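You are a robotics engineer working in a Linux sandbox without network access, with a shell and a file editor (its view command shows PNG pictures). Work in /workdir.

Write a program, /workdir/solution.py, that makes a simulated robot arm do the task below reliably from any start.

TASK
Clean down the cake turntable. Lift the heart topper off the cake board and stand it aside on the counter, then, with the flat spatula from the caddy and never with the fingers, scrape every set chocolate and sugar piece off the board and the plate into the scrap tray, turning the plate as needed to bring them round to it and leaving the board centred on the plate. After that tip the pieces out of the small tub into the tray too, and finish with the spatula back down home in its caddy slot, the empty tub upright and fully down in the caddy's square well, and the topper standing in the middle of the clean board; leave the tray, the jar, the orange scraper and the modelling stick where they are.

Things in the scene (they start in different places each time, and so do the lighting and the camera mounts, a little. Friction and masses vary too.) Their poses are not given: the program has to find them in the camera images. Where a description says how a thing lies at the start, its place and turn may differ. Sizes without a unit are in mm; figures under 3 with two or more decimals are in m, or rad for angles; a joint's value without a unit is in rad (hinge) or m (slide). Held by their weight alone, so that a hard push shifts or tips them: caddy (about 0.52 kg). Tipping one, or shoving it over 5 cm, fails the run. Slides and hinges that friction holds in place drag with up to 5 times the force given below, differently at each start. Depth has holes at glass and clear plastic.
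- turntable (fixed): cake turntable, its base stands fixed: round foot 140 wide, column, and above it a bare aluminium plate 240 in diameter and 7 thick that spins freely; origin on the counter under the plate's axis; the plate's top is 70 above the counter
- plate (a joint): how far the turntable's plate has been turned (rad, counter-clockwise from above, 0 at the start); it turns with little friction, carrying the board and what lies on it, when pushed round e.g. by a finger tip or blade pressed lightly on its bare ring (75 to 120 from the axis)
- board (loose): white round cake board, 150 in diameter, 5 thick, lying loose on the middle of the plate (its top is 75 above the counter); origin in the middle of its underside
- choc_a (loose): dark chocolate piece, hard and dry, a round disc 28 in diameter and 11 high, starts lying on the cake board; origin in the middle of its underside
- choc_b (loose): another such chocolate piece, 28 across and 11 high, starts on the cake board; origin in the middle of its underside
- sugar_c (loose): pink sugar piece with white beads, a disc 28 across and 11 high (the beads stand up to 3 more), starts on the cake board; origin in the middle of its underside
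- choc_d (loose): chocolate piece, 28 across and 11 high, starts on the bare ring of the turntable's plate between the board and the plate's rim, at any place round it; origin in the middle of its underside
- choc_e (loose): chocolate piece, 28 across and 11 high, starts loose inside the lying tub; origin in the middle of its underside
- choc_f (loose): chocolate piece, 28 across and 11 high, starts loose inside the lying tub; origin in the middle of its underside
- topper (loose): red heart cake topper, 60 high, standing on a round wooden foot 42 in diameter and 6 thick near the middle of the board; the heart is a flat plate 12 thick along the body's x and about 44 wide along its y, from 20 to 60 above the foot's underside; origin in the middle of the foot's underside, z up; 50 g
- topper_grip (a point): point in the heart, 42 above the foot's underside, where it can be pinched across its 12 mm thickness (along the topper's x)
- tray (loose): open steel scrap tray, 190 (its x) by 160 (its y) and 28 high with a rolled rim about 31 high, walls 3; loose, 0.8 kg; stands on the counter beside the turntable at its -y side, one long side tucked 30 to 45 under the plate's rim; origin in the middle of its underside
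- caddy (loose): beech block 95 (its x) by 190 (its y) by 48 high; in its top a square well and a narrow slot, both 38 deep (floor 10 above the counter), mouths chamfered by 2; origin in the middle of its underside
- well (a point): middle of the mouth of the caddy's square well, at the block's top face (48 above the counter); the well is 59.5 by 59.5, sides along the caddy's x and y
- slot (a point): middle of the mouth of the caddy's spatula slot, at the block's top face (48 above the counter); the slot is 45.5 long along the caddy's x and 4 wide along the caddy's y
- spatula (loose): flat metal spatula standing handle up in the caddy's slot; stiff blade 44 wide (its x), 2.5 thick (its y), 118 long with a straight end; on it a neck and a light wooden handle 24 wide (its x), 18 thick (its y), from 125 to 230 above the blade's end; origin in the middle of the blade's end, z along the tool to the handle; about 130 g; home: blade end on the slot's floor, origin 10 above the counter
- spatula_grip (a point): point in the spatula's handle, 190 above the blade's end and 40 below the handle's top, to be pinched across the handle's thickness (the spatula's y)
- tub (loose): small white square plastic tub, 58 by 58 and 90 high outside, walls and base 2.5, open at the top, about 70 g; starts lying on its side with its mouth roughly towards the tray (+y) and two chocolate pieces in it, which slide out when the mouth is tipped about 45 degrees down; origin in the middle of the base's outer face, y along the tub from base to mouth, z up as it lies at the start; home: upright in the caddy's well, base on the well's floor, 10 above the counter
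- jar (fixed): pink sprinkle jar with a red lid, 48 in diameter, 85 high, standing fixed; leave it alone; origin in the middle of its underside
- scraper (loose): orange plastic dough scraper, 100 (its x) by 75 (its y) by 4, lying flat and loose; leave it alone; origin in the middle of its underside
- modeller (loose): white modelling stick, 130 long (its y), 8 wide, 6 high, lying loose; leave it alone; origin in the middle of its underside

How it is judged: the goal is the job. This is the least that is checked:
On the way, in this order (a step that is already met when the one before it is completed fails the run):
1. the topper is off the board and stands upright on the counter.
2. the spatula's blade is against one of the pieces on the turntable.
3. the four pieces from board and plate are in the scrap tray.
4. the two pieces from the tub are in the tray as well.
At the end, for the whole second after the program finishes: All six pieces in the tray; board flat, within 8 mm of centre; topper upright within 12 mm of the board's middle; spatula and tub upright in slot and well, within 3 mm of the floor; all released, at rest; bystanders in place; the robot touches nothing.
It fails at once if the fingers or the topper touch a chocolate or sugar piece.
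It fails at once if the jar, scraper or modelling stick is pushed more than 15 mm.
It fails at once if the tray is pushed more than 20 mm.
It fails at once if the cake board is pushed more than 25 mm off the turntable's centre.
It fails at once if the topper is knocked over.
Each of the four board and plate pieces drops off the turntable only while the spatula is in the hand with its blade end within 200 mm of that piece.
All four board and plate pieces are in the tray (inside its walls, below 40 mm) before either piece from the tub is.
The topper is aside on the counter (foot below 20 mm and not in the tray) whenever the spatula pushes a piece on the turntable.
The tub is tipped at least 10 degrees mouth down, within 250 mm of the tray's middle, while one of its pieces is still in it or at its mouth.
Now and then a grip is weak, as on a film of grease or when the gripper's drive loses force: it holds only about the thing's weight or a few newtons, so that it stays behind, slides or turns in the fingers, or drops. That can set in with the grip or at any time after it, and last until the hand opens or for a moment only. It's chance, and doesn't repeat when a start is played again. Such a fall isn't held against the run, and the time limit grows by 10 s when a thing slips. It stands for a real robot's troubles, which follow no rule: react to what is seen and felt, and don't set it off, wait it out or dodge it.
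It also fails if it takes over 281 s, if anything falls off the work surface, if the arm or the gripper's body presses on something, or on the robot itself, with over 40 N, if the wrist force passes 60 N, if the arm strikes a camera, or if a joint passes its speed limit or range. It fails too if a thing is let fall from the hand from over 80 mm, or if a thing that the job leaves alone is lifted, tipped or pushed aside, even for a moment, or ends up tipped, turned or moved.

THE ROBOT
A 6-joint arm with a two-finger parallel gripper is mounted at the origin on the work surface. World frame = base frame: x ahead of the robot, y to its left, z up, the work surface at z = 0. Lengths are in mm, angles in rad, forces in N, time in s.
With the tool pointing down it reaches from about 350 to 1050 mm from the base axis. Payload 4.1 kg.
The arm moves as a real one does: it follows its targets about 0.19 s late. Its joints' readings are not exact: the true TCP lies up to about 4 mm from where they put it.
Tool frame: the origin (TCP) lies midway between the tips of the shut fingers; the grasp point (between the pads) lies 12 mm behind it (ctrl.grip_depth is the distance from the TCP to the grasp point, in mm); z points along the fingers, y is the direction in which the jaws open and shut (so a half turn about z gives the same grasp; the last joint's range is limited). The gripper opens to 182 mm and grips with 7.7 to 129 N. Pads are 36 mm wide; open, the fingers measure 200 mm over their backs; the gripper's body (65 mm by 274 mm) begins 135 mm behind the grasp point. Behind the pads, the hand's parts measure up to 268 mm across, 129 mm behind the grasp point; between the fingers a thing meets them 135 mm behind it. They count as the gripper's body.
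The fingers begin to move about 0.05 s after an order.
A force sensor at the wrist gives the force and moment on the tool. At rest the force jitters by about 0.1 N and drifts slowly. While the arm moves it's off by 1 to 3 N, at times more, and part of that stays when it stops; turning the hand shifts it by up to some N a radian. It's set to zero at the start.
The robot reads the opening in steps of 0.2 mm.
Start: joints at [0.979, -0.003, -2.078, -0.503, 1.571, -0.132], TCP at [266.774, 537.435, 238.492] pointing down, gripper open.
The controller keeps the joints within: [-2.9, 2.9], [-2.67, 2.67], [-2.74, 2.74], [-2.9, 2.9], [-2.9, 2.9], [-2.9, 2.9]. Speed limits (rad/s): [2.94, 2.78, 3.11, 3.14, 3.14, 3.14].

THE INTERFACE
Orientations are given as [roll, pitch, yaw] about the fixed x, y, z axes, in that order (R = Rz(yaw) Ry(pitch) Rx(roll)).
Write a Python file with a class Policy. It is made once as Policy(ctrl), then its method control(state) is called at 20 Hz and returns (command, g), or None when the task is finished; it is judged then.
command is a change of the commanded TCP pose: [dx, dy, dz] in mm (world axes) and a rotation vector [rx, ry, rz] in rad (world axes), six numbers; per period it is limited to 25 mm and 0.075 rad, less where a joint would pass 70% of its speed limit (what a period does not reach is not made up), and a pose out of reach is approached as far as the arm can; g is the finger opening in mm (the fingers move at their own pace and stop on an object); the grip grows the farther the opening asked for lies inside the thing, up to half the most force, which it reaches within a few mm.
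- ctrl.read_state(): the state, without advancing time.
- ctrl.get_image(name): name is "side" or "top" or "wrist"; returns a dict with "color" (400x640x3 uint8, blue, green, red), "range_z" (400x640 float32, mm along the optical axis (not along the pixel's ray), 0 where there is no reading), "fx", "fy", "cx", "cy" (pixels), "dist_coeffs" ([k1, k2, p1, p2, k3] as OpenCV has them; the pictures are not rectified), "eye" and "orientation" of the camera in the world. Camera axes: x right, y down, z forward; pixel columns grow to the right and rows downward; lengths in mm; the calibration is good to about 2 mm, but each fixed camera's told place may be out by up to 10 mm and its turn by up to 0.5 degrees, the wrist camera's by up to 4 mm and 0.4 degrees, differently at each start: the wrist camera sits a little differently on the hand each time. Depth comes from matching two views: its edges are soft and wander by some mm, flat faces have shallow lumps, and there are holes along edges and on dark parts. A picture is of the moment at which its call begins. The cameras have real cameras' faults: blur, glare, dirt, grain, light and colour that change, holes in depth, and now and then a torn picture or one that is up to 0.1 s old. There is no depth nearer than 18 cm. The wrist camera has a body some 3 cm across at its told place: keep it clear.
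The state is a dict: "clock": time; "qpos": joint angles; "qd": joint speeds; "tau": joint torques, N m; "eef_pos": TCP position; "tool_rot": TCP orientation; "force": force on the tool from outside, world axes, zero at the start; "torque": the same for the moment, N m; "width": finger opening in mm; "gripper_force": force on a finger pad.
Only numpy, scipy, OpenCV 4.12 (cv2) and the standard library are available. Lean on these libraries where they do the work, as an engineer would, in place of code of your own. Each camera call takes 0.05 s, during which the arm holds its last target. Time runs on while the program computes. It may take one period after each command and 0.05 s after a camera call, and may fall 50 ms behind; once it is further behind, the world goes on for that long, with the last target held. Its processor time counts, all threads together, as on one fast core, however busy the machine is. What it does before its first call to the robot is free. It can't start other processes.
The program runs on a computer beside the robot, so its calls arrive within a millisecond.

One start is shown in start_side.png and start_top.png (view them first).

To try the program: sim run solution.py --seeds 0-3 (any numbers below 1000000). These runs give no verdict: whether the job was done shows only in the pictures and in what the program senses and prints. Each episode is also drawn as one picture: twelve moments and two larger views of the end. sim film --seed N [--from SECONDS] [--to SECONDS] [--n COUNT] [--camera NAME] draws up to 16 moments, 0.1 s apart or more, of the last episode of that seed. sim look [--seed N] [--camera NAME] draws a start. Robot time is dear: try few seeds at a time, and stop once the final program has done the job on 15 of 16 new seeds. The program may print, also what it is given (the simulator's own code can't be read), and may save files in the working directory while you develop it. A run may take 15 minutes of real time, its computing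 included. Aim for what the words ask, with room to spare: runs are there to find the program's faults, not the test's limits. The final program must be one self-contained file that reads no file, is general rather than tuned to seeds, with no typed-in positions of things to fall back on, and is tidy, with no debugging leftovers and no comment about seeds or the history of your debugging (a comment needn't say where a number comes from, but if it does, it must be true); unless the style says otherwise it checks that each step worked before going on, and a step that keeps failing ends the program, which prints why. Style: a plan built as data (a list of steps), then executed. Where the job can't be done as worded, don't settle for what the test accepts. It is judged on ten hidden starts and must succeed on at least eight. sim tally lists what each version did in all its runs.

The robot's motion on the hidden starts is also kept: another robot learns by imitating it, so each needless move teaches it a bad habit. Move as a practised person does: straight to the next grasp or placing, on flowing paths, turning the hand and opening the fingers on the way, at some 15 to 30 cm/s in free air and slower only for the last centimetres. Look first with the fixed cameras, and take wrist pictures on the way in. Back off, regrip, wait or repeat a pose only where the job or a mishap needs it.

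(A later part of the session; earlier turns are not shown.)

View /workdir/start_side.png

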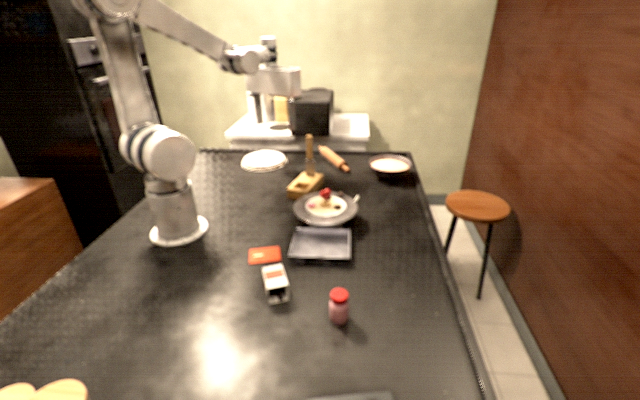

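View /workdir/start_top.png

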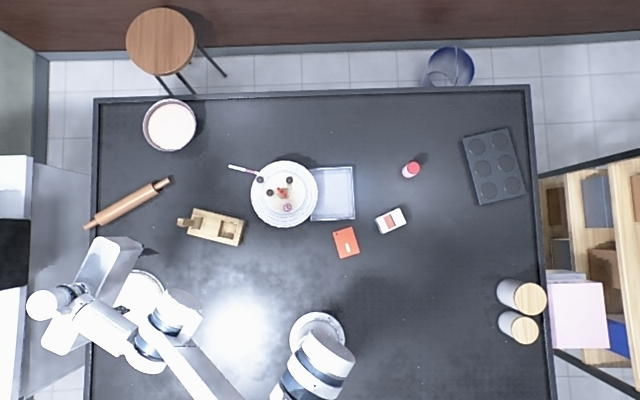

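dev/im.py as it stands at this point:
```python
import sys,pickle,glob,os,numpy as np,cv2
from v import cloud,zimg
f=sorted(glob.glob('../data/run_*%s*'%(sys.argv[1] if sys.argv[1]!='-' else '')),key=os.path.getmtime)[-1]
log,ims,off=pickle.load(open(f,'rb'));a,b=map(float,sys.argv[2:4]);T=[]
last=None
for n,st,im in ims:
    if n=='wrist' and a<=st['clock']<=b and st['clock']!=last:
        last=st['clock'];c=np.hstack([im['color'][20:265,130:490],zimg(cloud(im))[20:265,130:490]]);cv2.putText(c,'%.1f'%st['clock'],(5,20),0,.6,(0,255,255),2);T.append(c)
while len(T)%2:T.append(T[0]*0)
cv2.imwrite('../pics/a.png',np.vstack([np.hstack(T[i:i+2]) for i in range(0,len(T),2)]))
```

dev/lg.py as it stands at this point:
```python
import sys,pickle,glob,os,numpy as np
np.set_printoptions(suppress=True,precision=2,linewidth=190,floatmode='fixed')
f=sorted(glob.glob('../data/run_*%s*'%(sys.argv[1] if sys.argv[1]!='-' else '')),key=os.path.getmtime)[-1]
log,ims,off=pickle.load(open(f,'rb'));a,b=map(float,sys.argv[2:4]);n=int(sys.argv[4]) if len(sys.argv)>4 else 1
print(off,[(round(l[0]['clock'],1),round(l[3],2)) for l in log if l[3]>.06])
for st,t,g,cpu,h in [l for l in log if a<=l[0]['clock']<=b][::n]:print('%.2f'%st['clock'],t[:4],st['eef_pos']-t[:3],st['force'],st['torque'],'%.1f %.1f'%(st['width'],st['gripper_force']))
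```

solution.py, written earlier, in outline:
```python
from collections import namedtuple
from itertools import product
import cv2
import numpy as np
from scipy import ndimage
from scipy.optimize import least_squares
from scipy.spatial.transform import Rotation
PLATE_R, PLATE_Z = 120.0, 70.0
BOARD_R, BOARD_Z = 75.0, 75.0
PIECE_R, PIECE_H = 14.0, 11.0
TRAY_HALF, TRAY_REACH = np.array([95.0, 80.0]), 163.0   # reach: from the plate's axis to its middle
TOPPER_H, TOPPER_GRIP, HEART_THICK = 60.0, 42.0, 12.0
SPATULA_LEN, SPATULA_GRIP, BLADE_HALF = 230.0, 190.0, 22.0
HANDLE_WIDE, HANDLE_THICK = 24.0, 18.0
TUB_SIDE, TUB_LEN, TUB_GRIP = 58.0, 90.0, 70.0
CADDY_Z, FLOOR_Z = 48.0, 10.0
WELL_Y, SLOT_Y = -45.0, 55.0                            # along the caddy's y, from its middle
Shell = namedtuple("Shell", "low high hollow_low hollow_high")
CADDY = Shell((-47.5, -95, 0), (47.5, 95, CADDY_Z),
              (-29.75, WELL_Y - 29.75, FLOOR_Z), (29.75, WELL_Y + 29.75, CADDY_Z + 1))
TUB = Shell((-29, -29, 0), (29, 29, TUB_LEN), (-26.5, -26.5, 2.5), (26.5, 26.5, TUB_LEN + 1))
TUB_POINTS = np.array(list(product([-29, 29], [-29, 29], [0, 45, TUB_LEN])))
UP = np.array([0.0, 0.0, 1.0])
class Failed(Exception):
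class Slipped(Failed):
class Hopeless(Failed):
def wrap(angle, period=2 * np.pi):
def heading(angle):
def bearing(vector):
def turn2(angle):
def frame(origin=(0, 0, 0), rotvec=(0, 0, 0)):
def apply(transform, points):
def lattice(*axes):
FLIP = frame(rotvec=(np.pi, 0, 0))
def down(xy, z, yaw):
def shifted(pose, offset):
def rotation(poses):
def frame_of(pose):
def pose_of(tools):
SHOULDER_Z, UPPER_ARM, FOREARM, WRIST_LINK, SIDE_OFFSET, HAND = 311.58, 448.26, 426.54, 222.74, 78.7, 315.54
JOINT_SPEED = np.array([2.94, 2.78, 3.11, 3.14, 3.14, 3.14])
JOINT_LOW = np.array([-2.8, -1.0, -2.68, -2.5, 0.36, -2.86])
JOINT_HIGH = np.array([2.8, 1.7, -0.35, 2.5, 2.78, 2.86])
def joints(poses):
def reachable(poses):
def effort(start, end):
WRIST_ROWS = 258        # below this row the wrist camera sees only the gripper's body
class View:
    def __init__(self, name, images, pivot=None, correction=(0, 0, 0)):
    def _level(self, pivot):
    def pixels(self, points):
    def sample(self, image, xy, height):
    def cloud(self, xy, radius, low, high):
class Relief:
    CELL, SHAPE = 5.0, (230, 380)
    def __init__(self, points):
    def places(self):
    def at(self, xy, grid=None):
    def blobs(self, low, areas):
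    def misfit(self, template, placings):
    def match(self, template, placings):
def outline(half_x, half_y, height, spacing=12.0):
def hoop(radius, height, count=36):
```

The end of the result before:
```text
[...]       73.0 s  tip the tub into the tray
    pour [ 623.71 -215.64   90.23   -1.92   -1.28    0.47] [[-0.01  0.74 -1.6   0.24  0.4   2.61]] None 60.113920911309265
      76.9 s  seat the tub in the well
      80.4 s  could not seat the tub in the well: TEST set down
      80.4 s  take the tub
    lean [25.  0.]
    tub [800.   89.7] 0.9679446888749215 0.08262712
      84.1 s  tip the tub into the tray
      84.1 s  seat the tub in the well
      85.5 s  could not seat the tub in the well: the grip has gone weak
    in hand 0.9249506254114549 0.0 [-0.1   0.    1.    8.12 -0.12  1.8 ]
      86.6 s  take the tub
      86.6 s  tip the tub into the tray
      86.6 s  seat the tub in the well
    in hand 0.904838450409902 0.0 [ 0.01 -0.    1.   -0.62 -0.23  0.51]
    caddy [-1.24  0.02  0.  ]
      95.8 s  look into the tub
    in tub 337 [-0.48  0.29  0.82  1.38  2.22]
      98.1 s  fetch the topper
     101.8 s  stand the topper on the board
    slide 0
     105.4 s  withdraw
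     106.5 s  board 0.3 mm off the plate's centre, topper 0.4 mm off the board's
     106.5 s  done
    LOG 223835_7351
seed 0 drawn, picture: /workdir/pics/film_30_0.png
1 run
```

```bash
cd /workdir/dev; sim tally | tail -4; cat h4.py; python im.py 7351 11 13; cp ../pics/a.png ../pics/b.png;  python im.py 7351 36 72;  python lg.py 7351 12.2 14.2; python lg.py 7351 37.5 40
```

View /workdir/pics/a.png

View /workdir/pics/film_29_10.png

```text
version 12, dev/i2.py: 1 runs, on seeds 10; peak wrist force 27 N, highest fall 38 mm, largest shift of a thing to be left alone 0 mm
version 13, dev/i1.py: 1 runs, on seeds 11; peak wrist force 25 N, highest fall 48 mm, largest shift of a thing to be left alone 0 mm
version 14, dev/i3.py: 1 runs, on seeds 0; peak wrist force 26 N, highest fall 36 mm, largest shift of a thing to be left alone 0 mm
The program as it stands hasn't run.
import sys;sys.path.insert(0,'..')
from solution import *
import pickle,glob,os
np.set_printoptions(suppress=True,precision=2,linewidth=190,floatmode='fixed')
def TT(st):return frame(st['eef_pos'],Rotation.from_euler('xyz',st['tool_rot']).as_rotvec())
log,ims,off=pickle.load(open(glob.glob('../data/run_*'+sys.argv[1]+'*')[0],'rb'))
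i0=next(i for i,l in enumerate(log) if l[4] and 15<l[4]<20);G=TT(log[i0][0]);b0=apply(G,(0,0,179));yaw=log[i0][1][3];R=turn2(yaw)
rel=lambda st:np.r_[(apply(TT(st),(0,0,179))-b0)[:2]@R,(apply(TT(st),(0,0,179))-b0)[2]]
print('grasp: read-target',(b0-log[i0][1][:3])[:2]@R)
for l in log[i0-6:i0+26:2]:print('  out %.2f'%l[0]['clock'],rel(l[0]),l[0]['torque'][:2]@R)
a,b,n=float(sys.argv[2]),float(sys.argv[3]),int(sys.argv[4])
for l in [l for l in log if a<l[0]['clock']<b][::n]:print('%.2f'%l[0]['clock'],rel(l[0]),(l[1][:2]-l[0]['eef_pos'][:2])@R,'%.2f'%(l[1][2]-l[0]['eef_pos'][2]),l[0]['force'],l[0]['torque'][:2]@R)
[ 2.64 -1.15  0.00] [(0.1, 1.1), (3.4, 0.09), (8.8, 0.07), (11.2, 0.15), (15.6, 0.14), (22.0, 0.13), (25.2, 0.12), (28.2, 0.11), (31.4, 0.12), (35.3, 0.15), (38.4, 0.1), (54.8, 0.06), (66.7, 0.43), (71.0, 0.12), (76.9, 0.09), (82.1, 0.06), (86.6, 0.13), (88.6, 0.13), (98.1, 0.21), (103.6, 0.07), (106.5, 0.1)]
12.21 [587.34 380.18 185.64  -0.10] [ 0.12 -0.37 14.80] [ 6.36 -6.97  0.33] [-0.20 -0.20 -0.07] 50.0 0.0
12.26 [587.34 380.18 185.64  -0.10] [-0.00 -0.42 10.18] [ 5.87 -5.05 -0.45] [-0.20 -0.19 -0.07] 50.0 0.0
12.31 [587.34 380.18 185.64  -0.10] [-0.24 -0.55  6.04] [ 6.47 -6.25 -0.71] [-0.20 -0.20 -0.07] 50.0 0.0
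12.36 [587.34 380.18 185.64  -0.10] [-0.51 -0.66  2.85] [ 6.48 -5.72 -1.17] [-0.20 -0.19 -0.08] 50.0 0.0
12.41 [587.34 380.18 185.64  -0.10] [-0.55 -0.72  0.97] [ 5.59 -6.05 -1.26] [-0.21 -0.19 -0.08] 50.0 0.0
12.46 [587.34 380.18 185.64  -0.10] [-0.39 -0.61  0.19] [ 5.96 -6.09 -0.65] [-0.20 -0.19 -0.10] 50.0 0.0
12.51 [587.34 380.18 185.64  -0.10] [-0.06 -0.47  0.16] [ 6.52 -5.83 -0.48] [-0.21 -0.21 -0.08] 50.0 0.0
12.56 [587.34 380.18 185.64  -0.10] [ 0.21 -0.30  0.38] [ 6.50 -5.84 -0.01] [-0.20 -0.22 -0.09] 50.0 0.0
12.61 [587.34 380.18 185.64  -0.10] [ 0.38 -0.23  0.49] [ 6.48 -6.01  0.03] [-0.20 -0.21 -0.09] 44.6 0.0
12.66 [587.34 380.18 185.64  -0.10] [ 0.45 -0.18  0.56] [ 6.56 -6.21  0.10] [-0.23 -0.20 -0.08] 34.6 0.0
12.71 [587.34 380.18 185.64  -0.10] [ 0.52 -0.16  0.62] [ 6.93 -6.48  0.19] [-0.25 -0.29 -0.08] 22.9 0.0
12.76 [587.34 380.18 185.64  -0.10] [ 0.53 -0.13  0.64] [ 5.27 -4.79 -0.54] [-0.03 -0.11 -0.08] 17.8 64.5
12.81 [587.34 380.18 185.89  -0.10] [ 0.53 -0.14  0.38] [ 6.74 -5.36 -0.71] [-0.14 -0.29 -0.09] 17.8 64.5
12.91 [587.34 380.18 186.65  -0.10] [ 0.53 -0.16 -0.38] [ 6.72 -5.95 -0.65] [-0.17 -0.29 -0.08] 17.8 64.5
12.96 [587.34 380.18 187.89  -0.10] [ 0.51 -0.15 -1.64] [ 6.83 -5.93 -0.57] [-0.17 -0.29 -0.09] 17.8 64.5
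13.01 [587.34 380.18 189.24  -0.10] [ 0.53 -0.16 -2.99] [ 6.88 -6.01 -0.56] [-0.16 -0.29 -0.09] 17.8 64.5
13.06 [587.34 380.18 190.59  -0.10] [ 0.53 -0.15 -4.34] [ 6.79 -5.98 -0.68] [-0.17 -0.30 -0.08] 17.8 64.5
13.11 [587.34 380.18 191.94  -0.10] [ 0.54 -0.17 -5.61] [ 6.68 -5.96 -1.77] [-0.21 -0.21 -0.08] 17.8 64.5
13.16 [587.34 380.18 193.29  -0.10] [-0.02 -0.44 -6.85] [ 6.89 -5.99 -1.68] [-0.19 -0.27 -0.10] 17.8 64.4
13.21 [587.34 380.18 194.64  -0.10] [-0.52 -0.71 -7.52] [ 7.87 -6.95 -2.84] [-0.29 -0.92 -0.08] 17.8 64.5
13.26 [587.34 380.18 196.73  -0.10] [-0.32 -0.60 -7.86] [ 6.62 -6.45 -2.19] [-0.30 -0.53 -0.07] 17.8 64.5
13.31 [587.34 380.18 199.88  -0.10] [ 0.10 -0.37 -8.94] [ 6.20 -6.56 -1.52] [-0.23 -0.19 -0.08] 17.8 64.5
13.36 [587.34 380.18 203.17  -0.10] [  0.42  -0.23 -10.20] [ 6.54 -6.35 -1.18] [-0.22 -0.20 -0.08] 17.8 64.5
13.41 [587.34 380.18 206.46  -0.10] [  0.55  -0.15 -11.56] [ 6.19 -5.86 -1.41] [-0.19 -0.19 -0.07] 17.8 64.5
13.46 [587.34 380.18 209.76  -0.10] [  0.44  -0.19 -12.84] [ 5.88 -5.83 -1.00] [-0.20 -0.19 -0.09] 17.8 64.5
13.51 [587.34 380.18 213.05  -0.10] [  0.34  -0.27 -13.75] [ 5.96 -5.68 -1.65] [-0.22 -0.19 -0.08] 17.8 64.5
13.56 [587.34 380.18 216.34  -0.10] [  0.33  -0.28 -14.23] [ 5.94 -6.30 -1.84] [-0.23 -0.18 -0.08] 17.8 64.5
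13.61 [587.34 380.18 219.64  -0.10] [  0.39  -0.22 -14.35] [ 6.09 -6.25 -1.78] [-0.21 -0.19 -0.08] 17.8 64.5
13.66 [587.34 380.18 223.86  -0.10] [  0.48  -0.21 -15.26] [ 5.99 -6.54 -1.43] [-0.22 -0.19 -0.07] 17.8 64.5
13.71 [587.34 380.18 229.72  -0.10] [  0.50  -0.17 -17.85] [ 5.92 -6.41 -1.53] [-0.21 -0.21 -0.08] 17.8 64.5
13.76 [587.34 380.18 236.87  -0.10] [  0.49  -0.17 -21.66] [ 6.42 -6.35 -1.45] [-0.21 -0.21 -0.09] 17.8 64.5
13.81 [587.34 380.18 244.14  -0.10] [  0.32  -0.26 -25.52] [ 5.57 -6.74 -1.22] [-0.20 -0.19 -0.09] 17.8 64.5
13.86 [587.34 380.18 251.42  -0.10] [  0.03  -0.38 -28.90] [ 5.54 -6.09 -1.76] [-0.19 -0.18 -0.09] 17.8 64.5
13.91 [587.34 380.08 258.40  -0.10] [ -0.17  -0.39 -30.99] [ 5.58 -7.05 -1.99] [-0.21 -0.19 -0.09] 17.8 64.5
13.96 [587.32 378.88 263.86  -0.10] [ -0.12   0.80 -30.44] [ 4.48 -6.52 -0.78] [-0.20 -0.18 -0.08] 17.8 64.5
14.01 [587.26 376.46 267.88  -0.10] [  0.14   3.32 -27.64] [ 5.99 -6.59 -0.85] [-0.21 -0.20 -0.09] 17.8 64.5
14.06 [587.18 372.78 270.77  -0.10] [  0.48   7.18 -23.33] [ 6.07 -4.95 -0.70] [-0.19 -0.19 -0.09] 17.8 64.5
14.11 [587.07 367.47 272.59  -0.10] [  0.74  12.53 -18.24] [ 6.65 -5.90  0.19] [-0.19 -0.24 -0.09] 17.8 64.5
14.16 [586.91 360.31 273.39  -0.10] [  0.41  19.41 -13.26] [ 6.32 -4.04  0.84] [-0.03 -0.23 -0.08] 17.8 64.5
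[ 2.64 -1.15  0.00] [(0.1, 1.1), (3.4, 0.09), (8.8, 0.07), (11.2, 0.15), (15.6, 0.14), (22.0, 0.13), (25.2, 0.12), (28.2, 0.11), (31.4, 0.12), (35.3, 0.15), (38.4, 0.1), (54.8, 0.06), (66.7, 0.43), (71.0, 0.12), (76.9, 0.09), (82.1, 0.06), (86.6, 0.13), (88.6, 0.13), (98.1, 0.21), (103.6, 0.07), (106.5, 0.1)]
37.51 [585.61 346.47 270.22  -0.08] [ -6.20 -65.47   3.68] [ 6.22 -7.65 -2.34] [-0.20 -0.19 -0.07] 17.8 64.5
37.56 [586.28 356.12 269.90  -0.09] [ -5.80 -61.43   3.58] [ 6.31 -6.64 -2.25] [-0.19 -0.20 -0.08] 17.8 64.5
37.61 [586.84 364.05 269.63  -0.09] [ -5.28 -55.84   3.48] [ 6.36 -5.86 -2.70] [-0.16 -0.21 -0.08] 17.8 64.5
37.66 [587.27 370.26 269.20  -0.09] [ -4.58 -49.14   3.60] [ 5.43 -6.33 -0.73] [-0.13 -0.21 -0.07] 17.8 64.5
37.71 [587.58 374.65 267.64  -0.10] [ -3.85 -41.56   4.90] [ 7.04 -5.64 -1.06] [-0.09 -0.22 -0.08] 17.8 64.5
37.76 [587.79 377.62 264.92  -0.10] [ -3.14 -33.88   7.37] [ 5.92 -5.77 -1.28] [-0.08 -0.20 -0.07] 17.8 64.5
37.81 [587.91 379.35 260.75  -0.10] [ -2.55 -26.51  11.19] [ 6.03 -4.74 -0.46] [-0.05 -0.23 -0.08] 17.8 64.5
37.86 [587.94 379.78 256.15  -0.10] [ -2.21 -19.41  14.87] [ 5.59 -5.48  0.13] [-0.08 -0.19 -0.09] 17.8 64.5
37.91 [587.94 379.78 251.68  -0.10] [ -1.69 -13.32  17.55] [ 6.49 -5.69  1.39] [-0.05 -0.26 -0.08] 17.8 64.5
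37.96 [587.94 379.78 247.54  -0.10] [-1.71 -8.85 18.12] [ 6.30 -5.92 -1.46] [-0.14 -0.12 -0.07] 17.8 64.5
38.01 [587.94 379.78 244.96  -0.10] [-1.34 -5.61 17.16] [ 5.43 -5.02 -1.12] [-0.14 -0.13 -0.07] 17.8 64.5
38.06 [587.94 379.78 244.10  -0.10] [-0.06 -3.05 15.30] [ 6.38 -5.39 -0.67] [-0.13 -0.22 -0.08] 17.8 64.5
38.11 [587.94 379.78 244.10  -0.10] [ 0.84 -1.52 12.05] [ 6.79 -6.08  0.10] [-0.13 -0.28 -0.08] 17.8 64.5
38.16 [587.94 379.78 244.10  -0.10] [ 0.72 -1.02  8.07] [ 5.71 -5.85 -0.89] [-0.17 -0.24 -0.08] 17.8 64.5
38.21 [587.94 379.78 244.10  -0.10] [ 0.07 -1.06  4.28] [ 6.88 -6.72 -1.49] [-0.23 -0.20 -0.09] 17.8 64.5
38.26 [587.94 379.78 244.10  -0.10] [-0.54 -1.14  1.57] [ 5.95 -6.22 -2.28] [-0.23 -0.20 -0.08] 17.8 64.5
38.31 [587.94 379.78 244.10  -0.10] [-0.72 -1.09  0.21] [ 6.45 -6.06 -2.18] [-0.22 -0.20 -0.08] 17.8 64.5
38.36 [587.94 379.78 242.35  -0.10] [-0.53 -0.91  1.67] [ 6.47 -6.21 -1.33] [-0.20 -0.22 -0.08] 17.8 64.5
38.46 [587.94 379.78 240.60  -0.10] [-0.16 -0.47  3.70] [ 6.56 -6.31 -0.94] [-0.20 -0.21 -0.08] 17.8 64.5
38.51 [587.94 379.78 238.85  -0.10] [ 0.03 -0.30  5.63] [ 6.06 -6.57 -1.14] [-0.23 -0.17 -0.08] 17.8 64.5
38.56 [587.94 379.78 237.10  -0.10] [ 0.43 -0.02  7.43] [ 6.51 -6.11 -0.17] [-0.20 -0.24 -0.07] 17.8 64.5
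38.61 [587.94 379.78 235.35  -0.10] [0.56 0.13 8.31] [ 5.92 -6.04 -0.83] [-0.22 -0.20 -0.08] 17.8 64.5
38.66 [587.94 379.78 233.60  -0.10] [0.36 0.07 8.41] [ 6.00 -6.07 -1.07] [-0.20 -0.20 -0.08] 17.8 64.5
38.71 [587.94 379.78 231.85  -0.10] [ 0.13 -0.05  8.16] [ 6.61 -6.46 -1.29] [-0.20 -0.20 -0.09] 17.8 64.5
38.76 [587.94 379.78 231.25  -0.10] [-0.07 -0.10  6.74] [ 6.84 -6.51 -1.11] [-0.23 -0.19 -0.08] 17.8 64.5
38.81 [587.94 379.78 230.65  -0.10] [-0.20 -0.12  5.39] [ 6.33 -6.32 -1.40] [-0.21 -0.22 -0.08] 17.8 64.5
38.86 [587.94 379.78 230.05  -0.10] [-0.24 -0.15  4.17] [ 6.11 -6.13 -1.04] [-0.22 -0.20 -0.08] 17.8 64.5
38.91 [587.94 379.78 229.45  -0.10] [-0.29 -0.23  3.25] [ 6.55 -6.42 -1.31] [-0.21 -0.22 -0.08] 17.8 64.5
38.96 [587.94 379.78 228.85  -0.10] [-0.32 -0.19  2.75] [ 6.68 -5.59 -1.33] [-0.20 -0.20 -0.08] 17.8 64.5
39.01 [587.94 379.78 228.25  -0.10] [-0.26 -0.14  2.55] [ 6.36 -5.98 -1.16] [-0.19 -0.20 -0.07] 17.8 64.5
39.06 [587.94 379.78 227.65  -0.10] [-0.15 -0.09  2.61] [ 6.02 -5.82 -1.11] [-0.19 -0.20 -0.07] 17.8 64.5
39.11 [587.94 379.78 227.05  -0.10] [-0.07 -0.04  2.70] [ 6.00 -5.46 -1.20] [-0.19 -0.21 -0.07] 17.8 64.5
39.16 [587.94 379.78 226.45  -0.10] [ 0.01 -0.00  2.83] [ 6.06 -5.65 -1.07] [-0.19 -0.21 -0.08] 17.8 64.5
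39.21 [587.94 379.78 225.85  -0.10] [0.05 0.01 2.90] [ 5.82 -5.83 -1.21] [-0.20 -0.20 -0.08] 17.8 64.5
39.26 [587.94 379.78 225.25  -0.10] [0.05 0.00 2.89] [ 6.08 -6.15 -1.38] [-0.21 -0.20 -0.07] 17.8 64.5
39.31 [587.94 379.78 224.65  -0.10] [0.03 0.01 2.86] [ 6.14 -6.24 -1.26] [-0.21 -0.20 -0.09] 17.8 64.5
39.36 [587.94 379.78 224.05  -0.10] [0.03 0.00 2.86] [ 6.02 -5.70 -1.11] [-0.19 -0.19 -0.08] 17.8 64.5
39.41 [587.94 379.78 223.45  -0.10] [0.00 0.01 2.82] [ 6.38 -6.26 -0.99] [-0.22 -0.20 -0.08] 17.8 64.5
39.46 [587.94 379.78 222.85  -0.10] [ 0.01 -0.00  2.80] [ 6.00 -6.05 -0.79] [-0.22 -0.20 -0.08] 17.8 64.5
39.51 [587.94 379.78 222.25  -0.10] [-0.01 -0.00  2.76] [ 5.90 -6.06 -1.30] [-0.20 -0.19 -0.08] 17.8 64.5
39.56 [587.94 379.78 221.65  -0.10] [ 0.01 -0.01  2.78] [ 6.51 -5.96 -1.27] [-0.21 -0.20 -0.09] 17.8 64.5
39.61 [587.94 379.78 225.56  -0.10] [ 0.19  0.10 -1.50] [ 5.67 -6.15  5.01] [-0.40  0.15 -0.07] 17.8 64.5
39.66 [587.94 379.78 224.06  -0.10] [ 0.52  0.24 -0.09] [ 4.46 -6.99  8.12] [-0.69  0.63 -0.06] 17.8 64.5
39.71 [587.94 379.78 224.87  -0.10] [ 0.34  0.12 -1.44] [ 6.70 -7.39 -0.57] [-0.87 -0.31 -0.06] 17.8 64.5
39.76 [587.94 379.78 227.20  -0.10] [ 0.29  0.07 -3.85] [ 6.40 -7.48 -0.82] [-0.84 -0.27 -0.06] 17.8 64.5
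39.81 [587.94 379.78 229.87  -0.10] [ 0.31  0.08 -6.49] [ 6.42 -7.53 -0.95] [-0.85 -0.28 -0.05] 17.8 64.5
39.86 [587.90 379.40 231.04  -0.10] [ 0.33  0.43 -7.66] [ 6.63 -7.27 -0.98] [-0.84 -0.30 -0.06] 17.8 64.5
39.91 [587.84 378.68 231.10  -0.10] [-0.34  0.88 -7.77] [ 6.38 -5.95 -1.85] [-0.14 -0.16 -0.08] 17.8 64.5
39.96 [587.84 378.68 231.10  -0.10] [-0.86  0.61 -6.58] [ 5.49 -5.89 -2.22] [-0.17 -0.11 -0.07] 17.8 64.5
```

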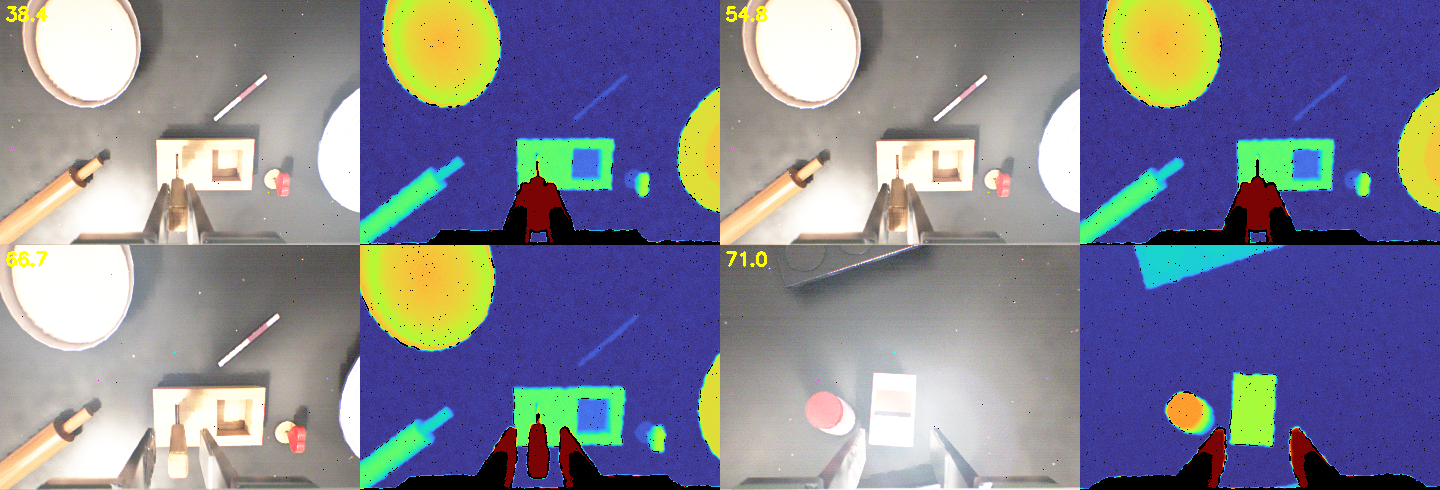

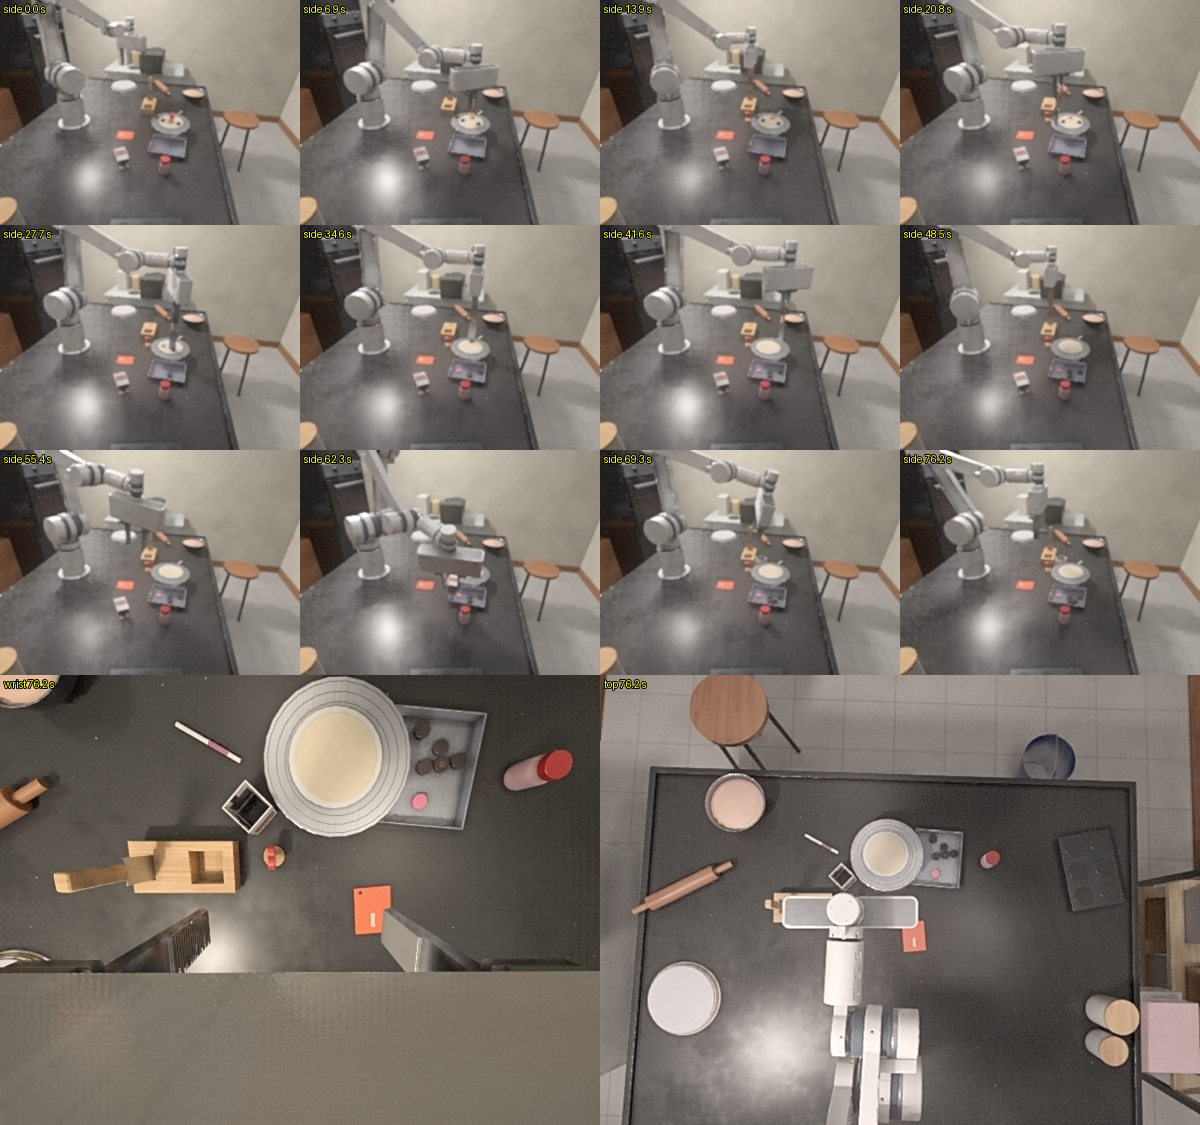

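```bash
cd /workdir/dev; cat > h5.py <<'EOF'
import sys;sys.path.insert(0,'..')
from solution import *
import pickle,glob,os
np.set_printoptions(suppress=True,precision=2,linewidth=190,floatmode='fixed')
def TT(st):return frame(st['eef_pos'],Rotation.from_euler('xyz',st['tool_rot']).as_rotvec())
for id in sys.argv[1:]:
  log,ims,off=pickle.load(open(glob.glob('../data/run_*'+id+'*')[0],'rb'))
  I=[i for i,l in enumerate(log) if l[4] and 15<l[4]<20];i0=I[0];G=TT(log[i0][0]);b0=apply(G,(0,0,179));yaw=log[i0][1][3];R=turn2(yaw)
  rel=lambda st:np.r_[(apply(TT(st),(0,0,179))-b0)[:2]@R,(apply(TT(st),(0,0,179))-b0)[2]]
  print(id,'yaw',yaw)
  free=log[i0-8][0]['torque'][:2]
  def F(st,free):m=st['torque'][:2]-free;return np.array([-m[1],m[0]])@R
  for l in log[i0-2:i0+22]:print('  out %.2f'%l[0]['clock'],rel(l[0]),F(l[0],free))
  for i in I[100:]:
    st=log[i][0];r=rel(st)
    if np.hypot(*r[:2])<5 and r[2]<42:
      if r[2]>41:free=st['torque'][:2];fz=st['force'][2]
      if np.linalg.norm(F(st,free))>.1 and (r[2]>30 or i%4==0): print('%.2f'%st['clock'],r,F(st,free),'%.1f'%(st['force'][2]-fz))
EOF
python h5.py 7351 7348
```

```text
7351 yaw -0.09802292132915857
  out 12.71 [-0.02 -0.02 -0.01] [ 0.11 -0.02]
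  out 12.76 [-0.01  0.02  0.01] [-0.10  0.17]
  out 12.81 [0.00 0.00 0.00] [0.09 0.08]
  out 12.91 [ 0.00 -0.02 -0.00] [0.10 0.05]
  out 12.96 [-0.02 -0.01 -0.02] [0.10 0.06]
  out 13.01 [-0.00 -0.02 -0.02] [0.10 0.07]
  out 13.06 [-0.00 -0.00 -0.02] [0.11 0.06]
  out 13.11 [ 0.02 -0.02  0.06] [0.02 0.00]
  out 13.16 [-0.73 -0.48  0.17] [0.08 0.03]
  out 13.21 [-1.39 -0.94  0.85] [ 0.74 -0.01]
  out 13.26 [-1.12 -0.76  2.60] [ 0.34 -0.05]
  out 13.31 [-0.57 -0.37  4.67] [ 0.00 -0.02]
  out 13.36 [-0.13 -0.13  6.70] [ 0.01 -0.00]
  out 13.41 [ 0.03 -0.00  8.64] [0.00 0.03]
  out 13.46 [-0.12 -0.08 10.65] [0.00 0.01]
  out 13.51 [-0.26 -0.21 13.04] [ 0.00 -0.01]
  out 13.56 [-0.28 -0.22 15.85] [-0.00 -0.02]
  out 13.61 [-0.18 -0.12 19.02] [ 0.01 -0.00]
  out 13.66 [-0.05 -0.08 22.33] [ 0.00 -0.00]
  out 13.71 [-0.02 -0.02 25.60] [0.02 0.00]
  out 13.76 [-0.03 -0.03 28.94] [0.02 0.00]
  out 13.81 [-0.29 -0.19 32.35] [-0.00  0.01]
  out 13.86 [-0.73 -0.44 36.25] [-0.01  0.02]
  out 13.91 [-1.04 -0.66 41.14] [ 0.00 -0.00]
39.61 [ 0.23 -0.18 37.79] [-0.33 -0.22] 6.3
39.66 [ 0.70  0.09 37.69] [-0.78 -0.56] 9.4
39.71 [ 0.45 -0.13 37.17] [ 0.17 -0.65] 0.7
39.76 [ 0.37 -0.20 37.08] [ 0.13 -0.62] 0.4
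39.81 [ 0.40 -0.18 37.12] [ 0.14 -0.62] 0.3
39.86 [ 0.39 -0.22 37.11] [ 0.16 -0.61] 0.3
39.96 [-1.43 -1.22 38.25] [-0.10  0.04] -1.0
41.06 [ 1.79 -1.07 37.52] [0.06 0.09] 3.7
41.11 [ 1.97 -0.95 37.00] [-0.13 -0.05] 7.0
41.16 [ 2.11 -0.83 36.67] [-0.30 -0.17] 9.3
41.21 [ 1.74 -1.11 36.07] [-0.16 -0.06] -1.3
41.26 [ 1.59 -1.12 35.99] [-0.61 -0.09] -0.5
41.31 [ 1.59 -1.15 35.97] [-0.73 -0.07] -0.4
41.36 [ 0.97 -1.56 35.74] [-0.05  0.12] -0.5
41.41 [-0.76 -2.57 35.56] [0.24 0.68] -2.5
41.46 [-1.25 -2.86 37.17] [0.27 0.79] -3.3
41.51 [-0.48 -2.49 39.86] [ 0.03 -0.11] -0.1
42.66 [ 0.14  1.53 37.96] [-0.65 -0.43] 12.1
42.71 [ 0.87  1.98 37.90] [-1.46 -1.00] 15.6
42.76 [ 1.00  2.09 37.92] [-1.60 -1.11] 16.5
42.81 [ 1.03  2.08 37.91] [-1.59 -1.10] 16.7
42.86 [ 1.00  2.08 37.89] [-1.60 -1.10] 16.7
42.91 [ 0.98  2.05 37.93] [-1.53 -1.07] 13.0
42.96 [ 0.32  1.66 37.98] [-0.71 -0.50] 7.0
44.21 [-0.21  1.32 37.92] [-0.29 -0.22] 11.2
44.26 [ 0.53  1.75 37.93] [-0.79 -0.61] 13.1
44.31 [ 0.62  1.81 37.96] [-0.87 -0.65] 14.0
44.36 [ 0.58  1.81 37.93] [-0.89 -0.67] 13.8
44.41 [ 0.58  1.81 37.92] [-0.88 -0.67] 13.8
44.46 [ 0.46  1.78 37.98] [-0.64 -0.51] 7.4
44.51 [-0.59  1.10 38.07] [0.37 0.26] 1.3
44.61 [-2.19 -0.38 39.41] [-0.11 -0.01] 0.6
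45.66 [ 2.93 -2.08 37.60] [-0.40 -0.20] 5.1
45.71 [ 3.32 -1.87 37.36] [-0.78 -0.43] 8.1
45.76 [ 3.62 -1.65 37.18] [-1.09 -0.64] 10.5
45.81 [ 3.68 -1.62 37.05] [-1.06 -0.65] 9.5
45.86 [ 3.66 -1.62 37.03] [-1.03 -0.63] 9.4
45.91 [ 3.65 -1.66 37.00] [-1.02 -0.62] 9.5
45.96 [ 3.67 -1.63 37.03] [-1.02 -0.62] 9.2
46.01 [ 3.32 -1.82 37.14] [-0.54 -0.33] 6.4
46.06 [ 2.39 -2.42 37.51] [0.38 0.30] 0.3
46.11 [ 1.21 -3.16 38.16] [ 0.15 -0.03] 0.6
47.16 [ 0.75 -2.41 37.85] [-0.00 -0.23] 5.5
47.21 [ 0.59 -2.00 37.33] [-0.08  0.09] -1.3
47.46 [-0.83 -2.59 37.01] [0.11 0.46] -1.8
47.51 [-1.52 -2.54 38.58] [ 0.09 -0.35] -1.4
49.11 [ 0.01  1.87 38.02] [-0.68 -0.42] 8.1
49.16 [ 0.43  2.11 37.95] [-1.23 -0.81] 11.0
49.21 [ 0.63  2.24 38.00] [-1.37 -0.93] 11.8
49.26 [ 0.58  2.23 37.97] [-1.37 -0.92] 11.9
49.31 [ 0.58  2.23 37.95] [-1.37 -0.91] 11.9
49.36 [ 0.57  2.22 37.95] [-1.37 -0.92] 11.9
49.41 [ 0.36  2.11 38.05] [-0.51 -0.27] 4.1
49.46 [-0.40  1.08 38.08] [0.03 0.32] 1.1
51.06 [-2.06 -1.88 37.60] [-0.24 -0.17] 3.2
51.11 [-1.70 -1.65 37.37] [-0.47 -0.37] 4.8
51.16 [-1.50 -1.45 37.06] [-0.67 -0.52] 6.6
51.21 [-1.22 -1.33 36.75] [-0.82 -0.63] 9.0
51.26 [-1.39 -1.39 36.32] [0.28 0.16] -1.5
51.31 [-1.39 -1.45 36.28] [0.49 0.07] 0.3
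51.36 [-1.35 -1.44 36.32] [0.48 0.06] 0.1
51.41 [-1.38 -1.44 36.31] [0.49 0.06] -0.1
51.46 [-1.97 -1.81 36.43] [0.94 0.40] -1.7
51.51 [-2.82 -2.35 37.47] [0.58 0.20] -2.0
51.56 [-2.95 -1.78 39.56] [ 0.08 -0.15] 0.3
53.16 [-1.70  0.79 37.99] [-0.15 -0.08] 3.2
53.21 [-0.82  1.33 37.94] [-1.05 -0.76] 12.1
53.26 [-0.34  1.63 37.92] [-1.61 -1.15] 14.9
53.31 [-0.25  1.67 37.89] [-1.73 -1.24] 15.7
53.36 [-0.22  1.67 37.90] [-1.72 -1.25] 15.8
53.41 [-0.30  1.69 37.88] [-1.72 -1.25] 15.8
53.46 [-0.27  1.63 37.94] [-1.61 -1.19] 11.7
53.51 [-1.31  1.02 38.02] [-0.36 -0.27] 2.4
56.06 [ 0.34 -0.13 37.87] [-0.42 -0.31] 7.0
56.11 [ 0.81  0.14 37.81] [-0.90 -0.68] 9.3
56.16 [ 0.91  0.22 37.76] [-1.02 -0.79] 9.8
56.21 [ 0.91  0.23 37.78] [-1.02 -0.77] 9.8
56.26 [ 0.90  0.23 37.77] [-1.02 -0.78] 9.9
56.31 [ 0.91  0.23 37.80] [-1.00 -0.74] 9.3
56.36 [ 0.59  0.03 37.91] [-0.57 -0.48] 4.8
57.91 [ 1.36  0.52 37.89] [-0.57 -0.40] 12.2
57.96 [ 1.73  0.73 37.86] [-1.02 -0.75] 13.5
58.01 [ 1.79  0.78 37.87] [-1.09 -0.80] 13.5
58.06 [ 1.79  0.78 37.85] [-1.09 -0.80] 13.5
58.11 [ 1.78  0.76 37.86] [-1.08 -0.80] 13.5
58.16 [ 1.73  0.72 37.89] [-0.94 -0.70] 9.1
59.51 [ 0.10  2.19 37.94] [-0.29 -0.21] 11.3
59.56 [ 1.13  2.86 37.93] [-1.51 -1.08] 19.3
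59.61 [ 1.33  2.99 37.96] [-1.73 -1.24] 21.8
59.66 [ 1.34  2.95 37.92] [-1.70 -1.21] 21.9
59.71 [ 1.31  2.97 37.90] [-1.70 -1.22] 22.0
59.76 [ 1.10  2.81 37.97] [-1.30 -0.96] 14.8
61.11 [ 0.15  2.19 37.95] [-0.86 -0.64] 13.1
61.16 [ 0.21  2.25 37.95] [-0.92 -0.69] 14.1
61.21 [ 0.17  2.25 37.92] [-0.93 -0.69] 14.0
61.26 [ 0.19  2.22 37.92] [-0.92 -0.67] 13.9
61.31 [ 0.11  2.17 38.02] [-0.68 -0.51] 7.9
61.36 [-0.97  1.49 38.07] [0.38 0.31] 1.8
61.41 [-1.86  0.04 38.42] [-0.14  0.11] -0.1
63.11 [ 2.09 -0.54 37.75] [-0.37 -0.26] 8.6
63.16 [ 2.76 -0.08 37.61] [-1.04 -0.78] 12.1
63.21 [ 2.75 -0.18 37.34] [-0.99 -0.96] 7.5
63.26 [ 2.78 -0.13 37.39] [-0.96 -1.01] 7.2
63.31 [ 2.75 -0.13 37.38] [-0.98 -1.01] 7.1
63.36 [ 2.76 -0.13 37.39] [-0.95 -1.00] 7.1
63.41 [ 2.17 -0.52 37.39] [-0.25 -0.50] 5.0
63.46 [ 1.11 -1.15 37.79] [ 0.11 -0.00] -0.3
64.56 [-0.13 -1.92 37.48] [-0.12 -0.02] -0.4
64.61 [-0.27 -2.01 36.78] [-0.15  0.01] -1.0
64.66 [-0.34 -2.02 36.15] [-0.12  0.01] -0.8
64.71 [-0.34 -2.01 35.56] [-0.10  0.00] -1.3
64.91 [-0.28 -2.01 33.15] [-0.20 -0.01] -1.1
64.96 [-0.17 -1.92 32.25] [-0.32  0.00] -0.3
65.01 [-0.13 -1.84 30.98] [-0.40 -0.02] -0.6
65.61 [-0.51 -2.14  7.36] [-0.01  0.15] -0.6
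65.81 [-0.53 -2.12  3.35] [-0.04  0.18] -0.5
66.01 [-0.37 -2.02  1.86] [-0.20  0.06] -1.0
66.21 [-0.39 -2.05  0.13] [-0.20  0.09] -0.9
7348 yaw 0.025190197674358216
  out 14.31 [-0.04  0.14  0.03] [-0.14  0.20]
  out 14.36 [-0.02  0.05  0.00] [ 0.08 -0.51]
  out 14.41 [0.00 0.00 0.00] [ 0.18 -0.54]
  out 14.51 [0.00 0.04 0.03] [ 0.18 -0.53]
  out 14.56 [-0.02  0.03  0.00] [ 0.17 -0.53]
  out 14.61 [-0.01  0.05  0.01] [ 0.18 -0.54]
  out 14.66 [-0.00  0.04  0.02] [ 0.20 -0.52]
  out 14.71 [-0.07  0.02  0.21] [ 0.18 -0.42]
  out 14.76 [-0.98 -0.43  0.41] [0.37 0.06]
  out 14.81 [-1.14 -0.53  1.53] [ 0.55 -0.02]
  out 14.86 [-0.69 -0.24  3.35] [0.01 0.03]
  out 14.91 [-0.20 -0.02  5.24] [-0.00 -0.32]
  out 14.96 [0.03 0.07 6.96] [ 0.02 -0.60]
  out 15.01 [-0.05  0.03  8.59] [ 0.03 -0.45]
  out 15.06 [-0.26 -0.02 10.54] [ 0.02 -0.24]
  out 15.11 [-0.30 -0.06 12.99] [-0.01 -0.17]
  out 15.16 [-0.22 -0.03 15.88] [ 0.00 -0.23]
  out 15.21 [-0.10  0.04 19.07] [ 0.01 -0.36]
  out 15.26 [ 0.02  0.07 22.38] [ 0.02 -0.44]
  out 15.31 [ 0.07  0.09 25.67] [-0.00 -0.48]
  out 15.36 [-0.05  0.04 28.88] [ 0.03 -0.39]
  out 15.41 [-0.29 -0.04 32.37] [ 0.03 -0.13]
  out 15.46 [-0.64 -0.21 36.43] [0.01 0.02]
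  out 15.51 [-0.92 -0.34 41.46] [-0.01  0.00]
49.01 [ 0.42 -0.98 37.89] [-0.44 -0.27] 6.9
49.06 [ 0.85 -0.77 37.71] [-0.29 -0.36] 4.0
49.11 [ 0.49 -1.04 37.12] [ 0.16 -0.65] 0.8
49.16 [ 0.43 -1.06 37.08] [ 0.15 -0.64] 0.2
49.21 [ 0.41 -1.09 37.04] [ 0.13 -0.62] 0.4
49.26 [ 0.40 -1.05 37.08] [ 0.21 -0.59] -0.1
49.36 [-1.44 -1.93 38.27] [-0.11  0.02] -0.9
```

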